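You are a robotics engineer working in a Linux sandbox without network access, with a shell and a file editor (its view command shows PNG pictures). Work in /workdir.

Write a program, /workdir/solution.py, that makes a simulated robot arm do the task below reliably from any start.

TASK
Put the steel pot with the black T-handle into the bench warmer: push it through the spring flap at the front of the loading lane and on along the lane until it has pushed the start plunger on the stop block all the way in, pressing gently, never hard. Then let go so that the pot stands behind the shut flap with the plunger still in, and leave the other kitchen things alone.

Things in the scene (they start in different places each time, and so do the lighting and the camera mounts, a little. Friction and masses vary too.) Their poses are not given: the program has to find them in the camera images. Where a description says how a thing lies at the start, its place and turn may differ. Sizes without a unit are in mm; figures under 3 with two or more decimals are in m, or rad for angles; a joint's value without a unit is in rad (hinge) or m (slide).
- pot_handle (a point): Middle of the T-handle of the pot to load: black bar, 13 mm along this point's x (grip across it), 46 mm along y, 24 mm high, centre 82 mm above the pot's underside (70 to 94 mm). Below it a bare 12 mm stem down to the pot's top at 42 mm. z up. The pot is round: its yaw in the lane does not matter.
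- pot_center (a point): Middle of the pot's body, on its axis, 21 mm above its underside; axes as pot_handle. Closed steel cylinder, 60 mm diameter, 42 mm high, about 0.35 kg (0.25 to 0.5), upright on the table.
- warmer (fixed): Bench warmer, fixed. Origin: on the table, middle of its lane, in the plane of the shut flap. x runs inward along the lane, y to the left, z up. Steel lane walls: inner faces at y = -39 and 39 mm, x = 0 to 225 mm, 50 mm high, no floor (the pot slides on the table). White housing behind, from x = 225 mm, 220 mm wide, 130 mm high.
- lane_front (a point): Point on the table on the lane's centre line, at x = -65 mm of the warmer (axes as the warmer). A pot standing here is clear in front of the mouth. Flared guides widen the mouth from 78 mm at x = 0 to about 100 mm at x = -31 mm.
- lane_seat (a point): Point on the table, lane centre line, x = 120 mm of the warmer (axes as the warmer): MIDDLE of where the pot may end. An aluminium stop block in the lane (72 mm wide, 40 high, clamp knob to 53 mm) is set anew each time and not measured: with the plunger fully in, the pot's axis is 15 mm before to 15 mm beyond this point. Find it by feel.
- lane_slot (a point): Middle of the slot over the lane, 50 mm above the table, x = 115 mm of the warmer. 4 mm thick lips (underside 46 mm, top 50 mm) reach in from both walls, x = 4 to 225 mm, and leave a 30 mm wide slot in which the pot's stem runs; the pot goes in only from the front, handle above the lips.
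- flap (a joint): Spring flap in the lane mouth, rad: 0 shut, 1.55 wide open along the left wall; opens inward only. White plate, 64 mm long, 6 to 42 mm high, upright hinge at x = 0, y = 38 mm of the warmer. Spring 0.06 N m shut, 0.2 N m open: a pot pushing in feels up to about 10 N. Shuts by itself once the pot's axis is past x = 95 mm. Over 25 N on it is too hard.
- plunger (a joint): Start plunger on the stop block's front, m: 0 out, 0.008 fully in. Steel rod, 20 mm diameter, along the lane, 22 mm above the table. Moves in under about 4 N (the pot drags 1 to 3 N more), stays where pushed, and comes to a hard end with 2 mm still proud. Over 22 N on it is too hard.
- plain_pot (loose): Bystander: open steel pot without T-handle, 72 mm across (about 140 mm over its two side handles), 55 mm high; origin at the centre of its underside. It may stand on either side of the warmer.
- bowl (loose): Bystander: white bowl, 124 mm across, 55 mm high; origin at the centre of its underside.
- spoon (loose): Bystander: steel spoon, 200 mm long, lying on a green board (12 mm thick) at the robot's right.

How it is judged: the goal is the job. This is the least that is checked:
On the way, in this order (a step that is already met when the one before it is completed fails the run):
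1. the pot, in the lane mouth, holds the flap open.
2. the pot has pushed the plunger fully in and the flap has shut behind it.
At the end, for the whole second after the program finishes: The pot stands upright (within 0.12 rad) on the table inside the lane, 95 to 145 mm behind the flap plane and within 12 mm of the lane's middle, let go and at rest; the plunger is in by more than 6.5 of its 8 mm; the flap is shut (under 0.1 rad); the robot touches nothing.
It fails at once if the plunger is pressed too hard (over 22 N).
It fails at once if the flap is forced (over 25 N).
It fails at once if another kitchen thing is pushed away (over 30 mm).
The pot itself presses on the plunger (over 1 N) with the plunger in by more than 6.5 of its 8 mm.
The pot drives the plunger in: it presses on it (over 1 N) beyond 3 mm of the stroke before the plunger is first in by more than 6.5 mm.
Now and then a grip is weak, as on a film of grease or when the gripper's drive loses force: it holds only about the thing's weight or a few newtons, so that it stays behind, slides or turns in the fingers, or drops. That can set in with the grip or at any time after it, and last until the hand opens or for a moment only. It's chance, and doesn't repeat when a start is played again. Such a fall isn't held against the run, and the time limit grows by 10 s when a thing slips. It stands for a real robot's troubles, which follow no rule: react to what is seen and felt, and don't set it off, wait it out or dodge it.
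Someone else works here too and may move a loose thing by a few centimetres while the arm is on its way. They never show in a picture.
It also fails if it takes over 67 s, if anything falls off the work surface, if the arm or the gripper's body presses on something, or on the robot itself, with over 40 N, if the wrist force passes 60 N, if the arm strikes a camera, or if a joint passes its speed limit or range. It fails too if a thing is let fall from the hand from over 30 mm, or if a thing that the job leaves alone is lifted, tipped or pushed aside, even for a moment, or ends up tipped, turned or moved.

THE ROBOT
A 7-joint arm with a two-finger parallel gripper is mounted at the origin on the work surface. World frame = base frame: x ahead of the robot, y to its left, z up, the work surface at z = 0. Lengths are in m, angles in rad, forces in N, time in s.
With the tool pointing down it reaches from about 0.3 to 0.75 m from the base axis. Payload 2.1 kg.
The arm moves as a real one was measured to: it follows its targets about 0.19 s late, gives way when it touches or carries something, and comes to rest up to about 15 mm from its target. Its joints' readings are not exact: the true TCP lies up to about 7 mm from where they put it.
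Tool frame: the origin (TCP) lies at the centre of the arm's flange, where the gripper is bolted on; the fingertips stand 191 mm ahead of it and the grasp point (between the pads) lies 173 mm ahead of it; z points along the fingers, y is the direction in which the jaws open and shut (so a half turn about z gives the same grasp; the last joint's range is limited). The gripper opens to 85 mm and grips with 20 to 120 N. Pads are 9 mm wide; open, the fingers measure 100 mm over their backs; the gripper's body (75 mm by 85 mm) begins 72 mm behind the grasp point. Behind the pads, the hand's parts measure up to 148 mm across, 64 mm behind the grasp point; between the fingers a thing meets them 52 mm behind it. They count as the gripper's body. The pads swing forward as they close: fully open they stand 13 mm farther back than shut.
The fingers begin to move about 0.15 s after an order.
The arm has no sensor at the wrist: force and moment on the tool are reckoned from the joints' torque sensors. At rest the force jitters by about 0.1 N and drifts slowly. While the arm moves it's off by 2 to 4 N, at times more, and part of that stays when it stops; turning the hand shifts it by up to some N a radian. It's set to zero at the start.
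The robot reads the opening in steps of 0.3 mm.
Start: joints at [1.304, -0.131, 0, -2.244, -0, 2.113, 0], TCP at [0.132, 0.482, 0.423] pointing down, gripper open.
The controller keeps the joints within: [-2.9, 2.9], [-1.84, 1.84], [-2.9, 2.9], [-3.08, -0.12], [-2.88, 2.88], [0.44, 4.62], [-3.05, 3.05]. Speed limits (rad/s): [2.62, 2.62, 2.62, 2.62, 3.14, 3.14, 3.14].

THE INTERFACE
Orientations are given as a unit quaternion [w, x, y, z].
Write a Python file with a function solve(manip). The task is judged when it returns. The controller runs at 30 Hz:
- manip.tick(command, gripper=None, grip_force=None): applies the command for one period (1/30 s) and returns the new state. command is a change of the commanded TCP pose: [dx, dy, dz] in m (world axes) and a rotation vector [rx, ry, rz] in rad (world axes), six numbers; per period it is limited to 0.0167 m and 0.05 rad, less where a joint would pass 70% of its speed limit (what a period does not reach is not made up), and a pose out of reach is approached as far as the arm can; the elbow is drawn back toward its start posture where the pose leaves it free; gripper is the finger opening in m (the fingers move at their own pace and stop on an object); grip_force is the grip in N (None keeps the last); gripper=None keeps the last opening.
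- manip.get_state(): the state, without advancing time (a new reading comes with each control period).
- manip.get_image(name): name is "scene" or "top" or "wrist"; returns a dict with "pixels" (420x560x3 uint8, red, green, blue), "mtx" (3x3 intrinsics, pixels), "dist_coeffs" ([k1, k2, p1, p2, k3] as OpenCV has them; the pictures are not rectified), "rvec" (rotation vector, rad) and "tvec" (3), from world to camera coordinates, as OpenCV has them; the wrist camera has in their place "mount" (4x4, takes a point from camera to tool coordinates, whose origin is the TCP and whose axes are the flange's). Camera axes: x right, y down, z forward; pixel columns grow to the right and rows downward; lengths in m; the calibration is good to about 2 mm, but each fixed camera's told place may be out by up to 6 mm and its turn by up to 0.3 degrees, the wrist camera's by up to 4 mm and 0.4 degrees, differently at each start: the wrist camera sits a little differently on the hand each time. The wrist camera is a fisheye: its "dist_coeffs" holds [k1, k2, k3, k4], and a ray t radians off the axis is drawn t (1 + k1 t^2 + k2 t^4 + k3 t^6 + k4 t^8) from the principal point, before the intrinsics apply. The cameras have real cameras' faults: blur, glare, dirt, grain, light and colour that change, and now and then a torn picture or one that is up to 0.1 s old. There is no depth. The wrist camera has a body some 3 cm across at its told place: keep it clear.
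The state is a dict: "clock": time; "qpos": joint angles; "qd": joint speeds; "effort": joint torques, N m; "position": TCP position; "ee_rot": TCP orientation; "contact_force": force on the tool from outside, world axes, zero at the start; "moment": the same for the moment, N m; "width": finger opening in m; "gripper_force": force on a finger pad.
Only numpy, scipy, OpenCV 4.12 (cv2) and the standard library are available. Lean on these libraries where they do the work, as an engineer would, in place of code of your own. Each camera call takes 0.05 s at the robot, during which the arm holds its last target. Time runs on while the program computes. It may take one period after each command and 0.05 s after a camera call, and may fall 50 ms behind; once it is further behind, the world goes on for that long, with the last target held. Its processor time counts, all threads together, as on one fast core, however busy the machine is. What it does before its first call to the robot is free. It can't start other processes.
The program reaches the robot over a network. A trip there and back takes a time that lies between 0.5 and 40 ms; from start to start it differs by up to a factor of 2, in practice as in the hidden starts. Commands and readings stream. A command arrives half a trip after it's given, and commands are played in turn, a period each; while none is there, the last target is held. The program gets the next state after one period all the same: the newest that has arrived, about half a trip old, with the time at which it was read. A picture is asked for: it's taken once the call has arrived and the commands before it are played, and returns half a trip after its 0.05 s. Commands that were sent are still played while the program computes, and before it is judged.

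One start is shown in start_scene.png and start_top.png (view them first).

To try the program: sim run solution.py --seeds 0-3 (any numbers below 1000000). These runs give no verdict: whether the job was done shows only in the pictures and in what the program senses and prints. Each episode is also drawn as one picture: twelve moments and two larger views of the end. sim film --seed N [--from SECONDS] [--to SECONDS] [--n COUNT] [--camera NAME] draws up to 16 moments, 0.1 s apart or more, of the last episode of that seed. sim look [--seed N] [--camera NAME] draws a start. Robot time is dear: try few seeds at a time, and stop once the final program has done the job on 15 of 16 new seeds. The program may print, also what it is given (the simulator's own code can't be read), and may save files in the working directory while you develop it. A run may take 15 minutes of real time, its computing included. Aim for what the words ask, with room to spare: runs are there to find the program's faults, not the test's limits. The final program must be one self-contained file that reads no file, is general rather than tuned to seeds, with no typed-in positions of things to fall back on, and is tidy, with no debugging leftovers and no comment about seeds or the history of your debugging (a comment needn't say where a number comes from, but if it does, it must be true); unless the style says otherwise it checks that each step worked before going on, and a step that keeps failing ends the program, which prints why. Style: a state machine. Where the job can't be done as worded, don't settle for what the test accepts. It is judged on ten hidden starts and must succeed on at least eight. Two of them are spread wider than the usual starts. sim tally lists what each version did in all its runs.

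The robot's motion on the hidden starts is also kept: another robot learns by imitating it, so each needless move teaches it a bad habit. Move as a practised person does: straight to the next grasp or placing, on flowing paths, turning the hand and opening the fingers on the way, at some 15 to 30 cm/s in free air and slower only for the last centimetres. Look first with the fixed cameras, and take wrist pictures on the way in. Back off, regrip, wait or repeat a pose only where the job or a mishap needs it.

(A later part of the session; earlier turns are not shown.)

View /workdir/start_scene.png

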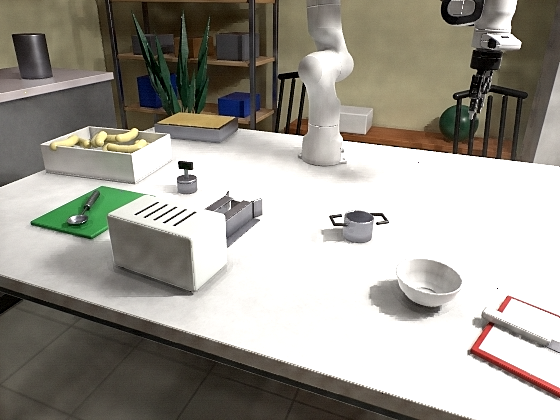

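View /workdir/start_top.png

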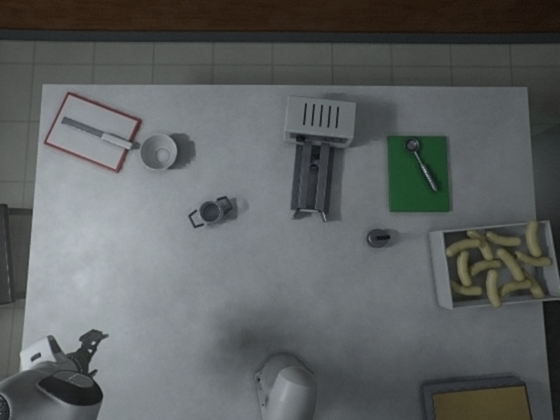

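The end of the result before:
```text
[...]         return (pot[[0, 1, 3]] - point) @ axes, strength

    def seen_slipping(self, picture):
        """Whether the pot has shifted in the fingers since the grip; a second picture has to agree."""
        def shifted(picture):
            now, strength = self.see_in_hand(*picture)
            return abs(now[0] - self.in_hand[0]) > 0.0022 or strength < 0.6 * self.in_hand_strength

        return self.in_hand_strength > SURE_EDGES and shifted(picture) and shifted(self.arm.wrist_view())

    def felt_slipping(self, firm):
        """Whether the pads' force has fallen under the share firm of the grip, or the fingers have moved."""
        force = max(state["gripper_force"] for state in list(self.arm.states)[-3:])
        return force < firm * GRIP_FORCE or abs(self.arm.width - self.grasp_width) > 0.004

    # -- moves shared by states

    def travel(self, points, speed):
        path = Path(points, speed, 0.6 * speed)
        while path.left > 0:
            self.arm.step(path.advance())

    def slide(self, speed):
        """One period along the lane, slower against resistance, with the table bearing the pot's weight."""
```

```bash
cd /workdir && sim run solution.py --seeds 1010-1015 2>&1 | tee fin3.txt; cat > ends.py <<'E'
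import cv2,glob,numpy as np
for n,rng in enumerate((range(1000,1008),range(1008,1016))):
    t=[]
    for s in rng:
        f=sorted(glob.glob(f'pics/film_*_{s}.png'))[-1]
        im=cv2.imread(f)[675:1125,:600]
        c=cv2.resize(im[130:290,120:480],None,fx=2.2,fy=2.2,interpolation=cv2.INTER_CUBIC)
        cv2.putText(c,str(s),(5,25),0,0.8,(0,255,255),2); t.append(c)
    cv2.imwrite(f'ends{n}.png',np.vstack([np.hstack(t[i:i+2]) for i in range(0,8,2)]))
t=[]
for s in range(1000,1016):
    im=cv2.imread(sorted(glob.glob(f'pics/film_*_{s}.png'))[-1])
    a=im[0:225,0:300]; b=im[450:675,900:1200]
    c=np.hstack([a,b])[60:]; c=c.copy(); cv2.putText(c,str(s),(5,160),0,0.6,(0,255,255),2); t.append(c)
cv2.imwrite('ends_scene.png',np.vstack([np.hstack(t[i:i+2]) for i in range(0,16,2)]))
E
python3 ends.py
```

```text
seed 1010: ran (14.59 s, 0.33 s of it while the program computed)
  peaks (forces smoothed over 0.04 s; joint_speed as a share of its limit): {'wrist_N': 12.32, 'joint_speed': 0.52}
  printed:
      0.0 s  look
      0.1 s  reach
      3.8 s  grip
      4.6 s  carry
      7.1 s  push
      9.4 s  press
             hard stop at 131 mm, 8.6 N over the drag
     11.4 s  release
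     13.2 s  verify
    Done: the pot stands 130 mm behind the flap, -1 mm off the middle.
seed 1011: ran (13.87 s, 0.34 s of it while the program computed)
  peaks (forces smoothed over 0.04 s; joint_speed as a share of its limit): {'wrist_N': 11.56, 'joint_speed': 0.24}; upsets: ['pot was moved 32 mm at 2.6 s']
  printed:
      0.0 s  look
      0.1 s  reach
      4.1 s  grip
      4.9 s  carry
      7.2 s  push
      9.5 s  press
             hard stop at 109 mm, 8.8 N over the drag
     10.7 s  release
     12.5 s  verify
    Done: the pot stands 107 mm behind the flap, -1 mm off the middle.
seed 1012: ran (14.48 s, 0.34 s of it while the program computed)
  peaks (forces smoothed over 0.04 s; joint_speed as a share of its limit): {'wrist_N': 11.33, 'joint_speed': 0.33}
  printed:
      0.0 s  look
      0.1 s  reach
      3.7 s  grip
      4.5 s  carry
      7.5 s  push
      9.8 s  press
             hard stop at 121 mm, 8.9 N over the drag
     11.3 s  release
     13.1 s  verify
    Done: the pot stands 119 mm behind the flap, -2 mm off the middle.
seed 1013: ran (16.0 s, 0.34 s of it while the program computed)
  peaks (forces smoothed over 0.04 s; joint_speed as a share of its limit): {'wrist_N': 12.02, 'joint_speed': 0.37}; upsets: ['pot was moved 30 mm at 3.5 s']
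  printed:
      0.0 s  look
      0.1 s  reach
      5.0 s  grip
      6.0 s  carry
      8.7 s  push
     11.0 s  press
             hard stop at 126 mm, 8.6 N over the drag
     12.8 s  release
     14.6 s  verify
    Done: the pot stands 126 mm behind the flap, -3 mm off the middle.
seed 1014: ran (17.96 s, 0.33 s of it while the program computed)
  peaks (forces smoothed over 0.04 s; joint_speed as a share of its limit): {'wrist_N': 10.46, 'joint_speed': 0.27}
  printed:
      0.0 s  look
      0.1 s  reach
      5.0 s  grip
      5.8 s  carry
             the handle slides between the pads
      6.3 s  let_go
      7.3 s  grip
      8.5 s  carry
     10.9 s  push
     13.2 s  press
             hard stop at 123 mm, 8.6 N over the drag
     14.8 s  release
     16.6 s  verify
    Done: the pot stands 119 mm behind the flap, -3 mm off the middle.
seed 1015: ran (15.0 s, 0.33 s of it while the program computed)
  peaks (forces smoothed over 0.04 s; joint_speed as a share of its limit): {'wrist_N': 12.14, 'joint_speed': 0.28}; upsets: ['pot was moved 29 mm at 3.5 s']
  printed:
      0.0 s  look
      0.1 s  reach
      5.0 s  grip
      5.9 s  carry
      8.4 s  push
     10.7 s  press
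             hard stop at 105 mm, 8.7 N over the drag
     11.8 s  release
     13.6 s  verify
    Done: the pot stands 105 mm behind the flap, -5 mm off the middle.
seed 1010 drawn, picture: /workdir/pics/film_84_1010.png
seed 1011 drawn, picture: /workdir/pics/film_84_1011.png
seed 1012 drawn, picture: /workdir/pics/film_84_1012.png
seed 1013 drawn, picture: /workdir/pics/film_84_1013.png
seed 1014 drawn, picture: /workdir/pics/film_84_1014.png
seed 1015 drawn, picture: /workdir/pics/film_84_1015.png
6 run
```

View /workdir/ends0.png

View /workdir/ends1.png

View /workdir/ends_scene.png

```bash
cd /workdir && sim tally; head -24 fin1.txt
```

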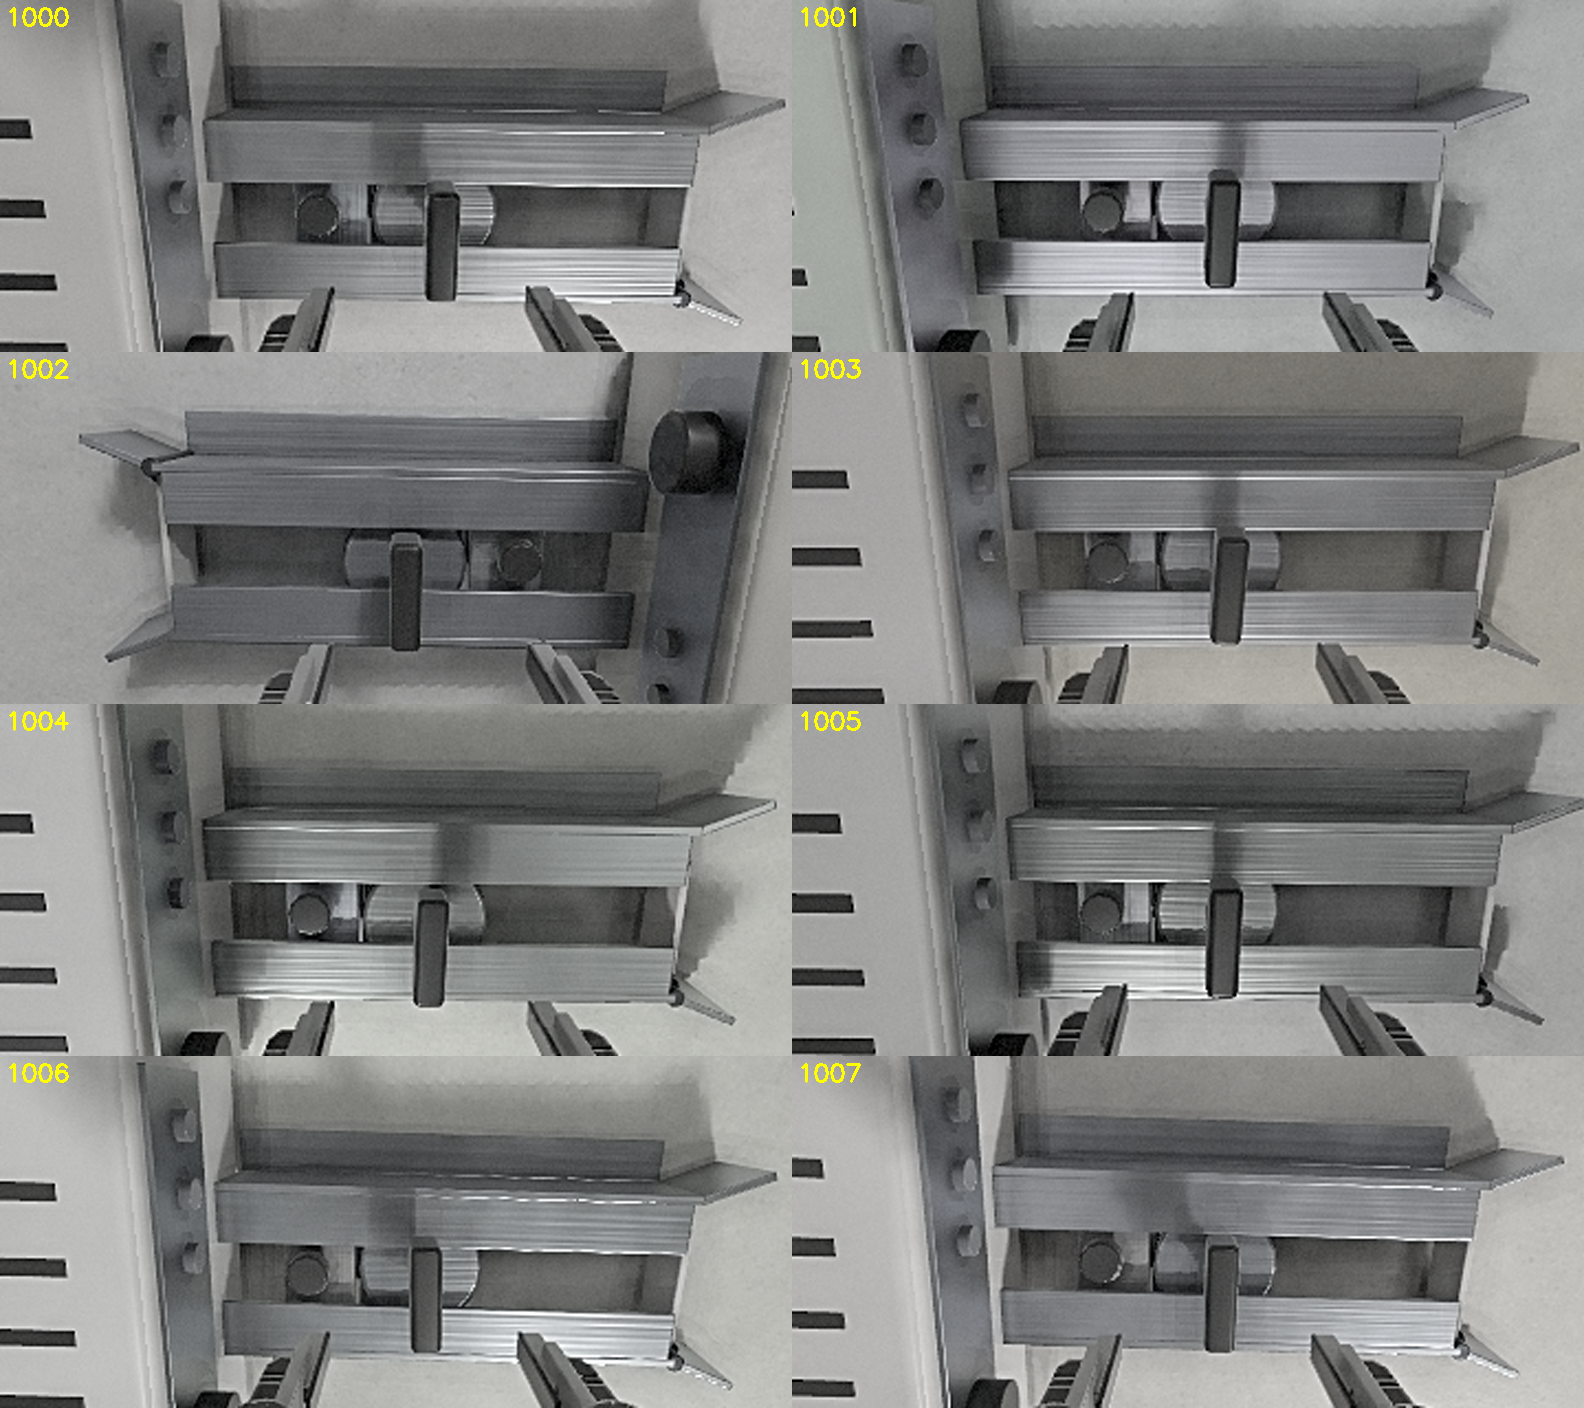

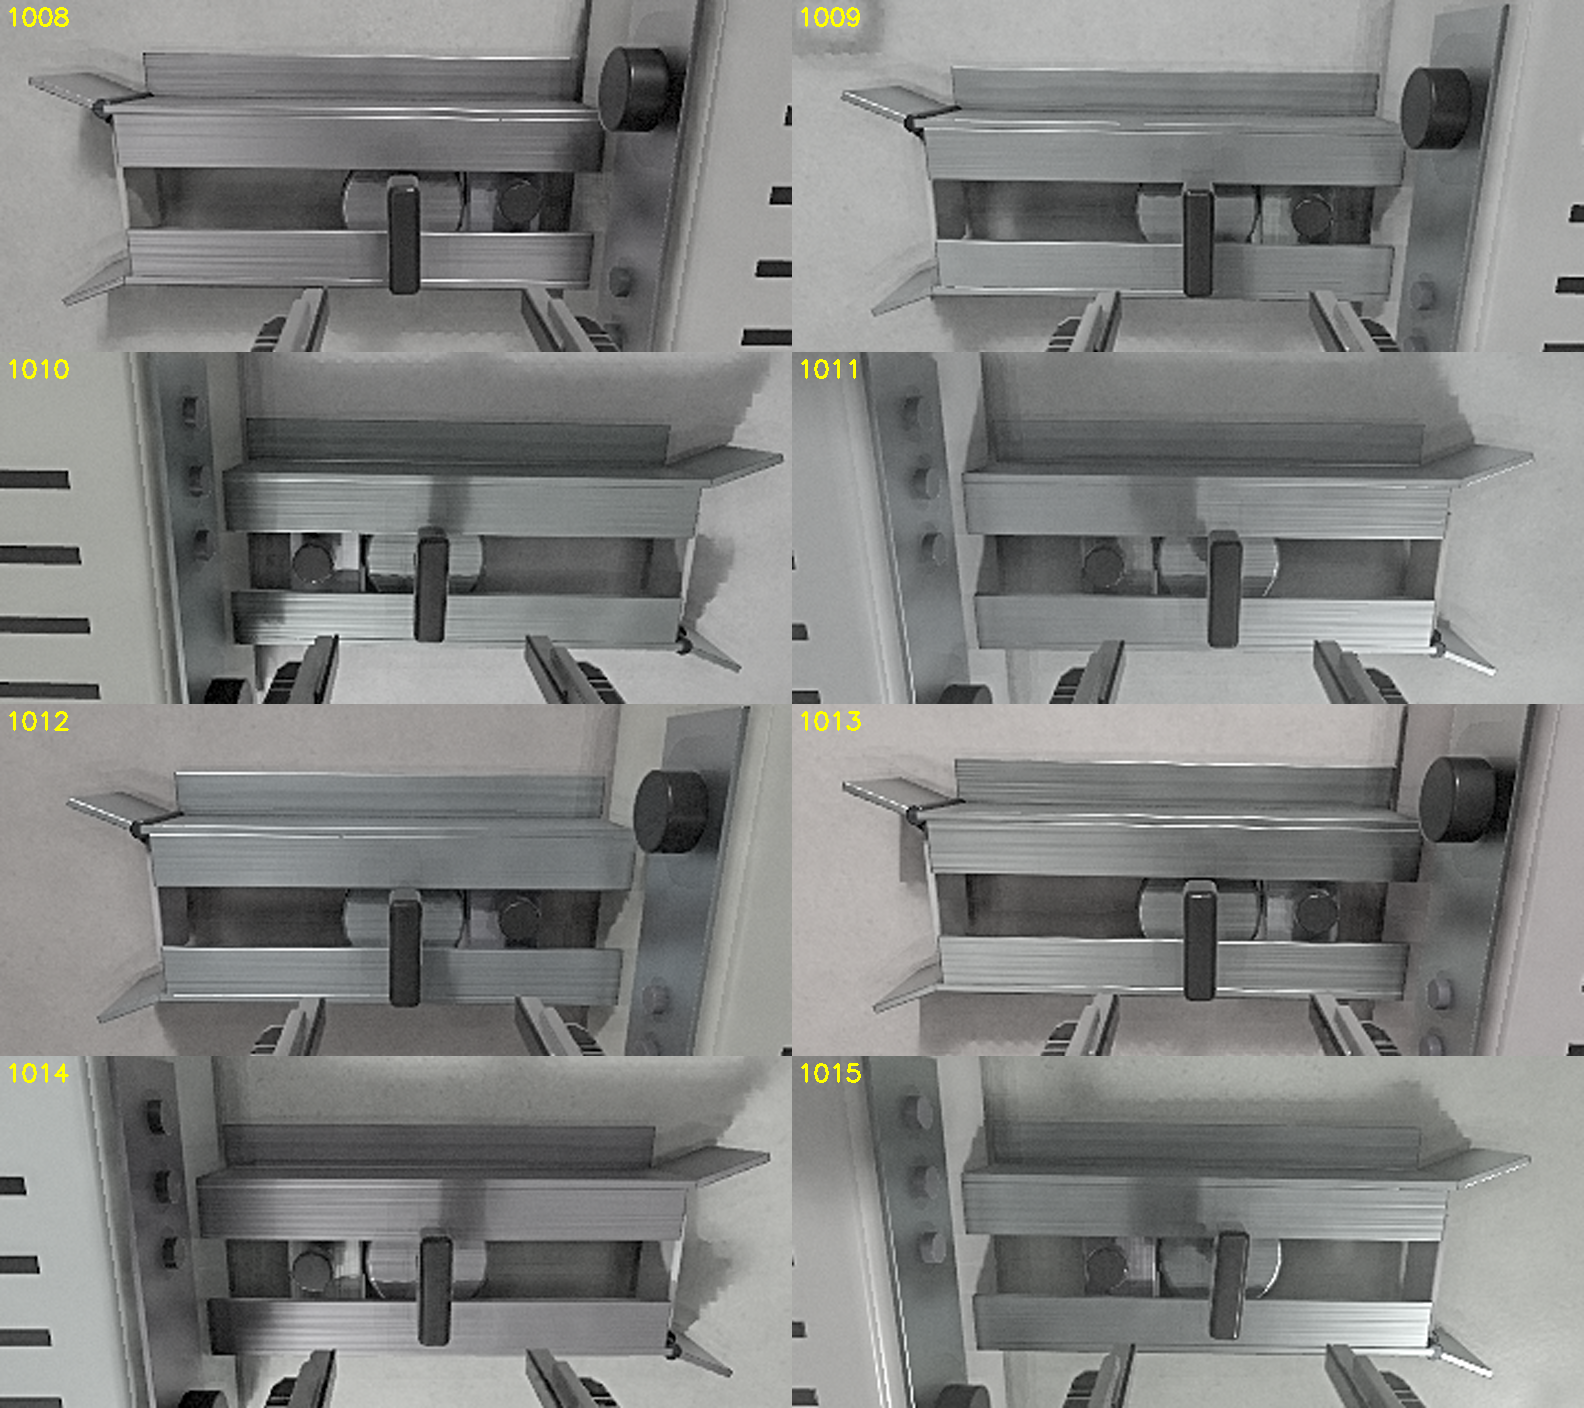

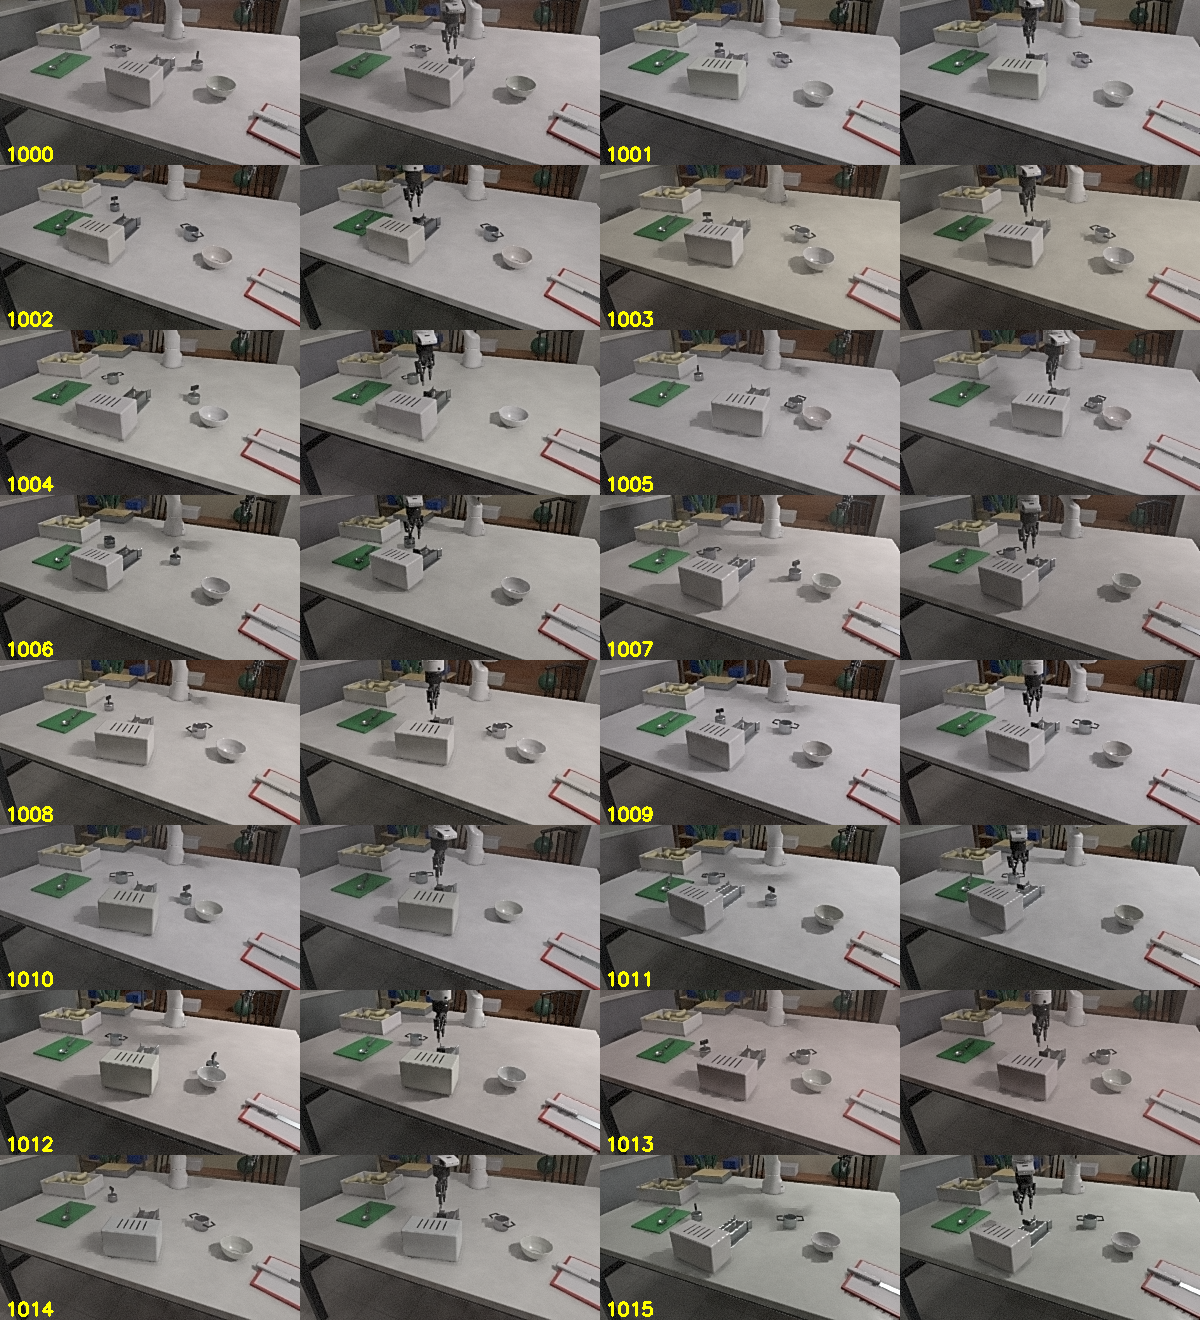

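```text
versions 1-2: 39 runs
version 3, exp1.py: 1 runs, on seeds 3; peak wrist force 54 N, highest fall 0 mm, largest shift of a thing to be left alone 0 mm
version 4, dev.py: 15 runs, on seeds 0-9,118,124,136-137,152; peak wrist force 16 N, highest fall 0 mm, largest shift of a thing to be left alone 0 mm
version 5, dev.py: 5 runs, on seeds 118,124,136-137,152; peak wrist force 13 N, highest fall 0 mm, largest shift of a thing to be left alone 0 mm
version 6, fault.py: 1 runs, on seeds 4; peak wrist force 12 N, highest fall 0 mm, largest shift of a thing to be left alone 0 mm
version 7, fault.py: 1 runs, on seeds 5; peak wrist force 14 N, highest fall 0 mm, largest shift of a thing to be left alone 0 mm
version 8, fault.py: 1 runs, on seeds 7; peak wrist force 11 N, highest fall 7 mm, largest shift of a thing to be left alone 0 mm
version 9, fault.py: 1 runs, on seeds 4; peak wrist force 17 N, highest fall 0 mm, largest shift of a thing to be left alone 0 mm
version 10, fault.py: 1 runs, on seeds 7; peak wrist force 12 N, highest fall 0 mm, largest shift of a thing to be left alone 0 mm
version 11, fault.py: 1 runs, on seeds 1; peak wrist force 15 N, highest fall 0 mm, largest shift of a thing to be left alone 0 mm
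version 12, fault.py: 1 runs, on seeds 7; peak wrist force 18 N, highest fall 7 mm, largest shift of a thing to be left alone 0 mm
version 13, fault.py: 1 runs, on seeds 5; peak wrist force 12 N, highest fall 0 mm, largest shift of a thing to be left alone 0 mm
version 14, solution.py as it stands: 16 runs, on seeds 1000-1015; peak wrist force 13 N, highest fall 3 mm, largest shift of a thing to be left alone 0 mm
seed 1000: ran (13.77 s, 0.33 s of it while the program computed)
  peaks (forces smoothed over 0.04 s; joint_speed as a share of its limit): {'wrist_N': 11.17, 'joint_speed': 0.41}; upsets: ['pot was moved 30 mm at 1.6 s']
  printed:
      0.0 s  look
      0.1 s  reach
      3.5 s  grip
      4.3 s  carry
      6.7 s  push
      8.9 s  press
             hard stop at 123 mm, 8.5 N over the drag
     10.6 s  release
     12.4 s  verify
    Done: the pot stands 119 mm behind the flap, -1 mm off the middle.
seed 1001: ran (15.22 s, 0.32 s of it while the program computed)
  peaks (forces smoothed over 0.04 s; joint_speed as a share of its limit): {'wrist_N': 12.62, 'joint_speed': 0.29}; upsets: ['pot was moved 31 mm at 3.3 s']
  printed:
      0.0 s  look
      0.1 s  reach
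      4.7 s  grip
      5.5 s  carry
      8.6 s  push
     10.8 s  press
             hard stop at 108 mm, 8.6 N over the drag
     12.1 s  release
```

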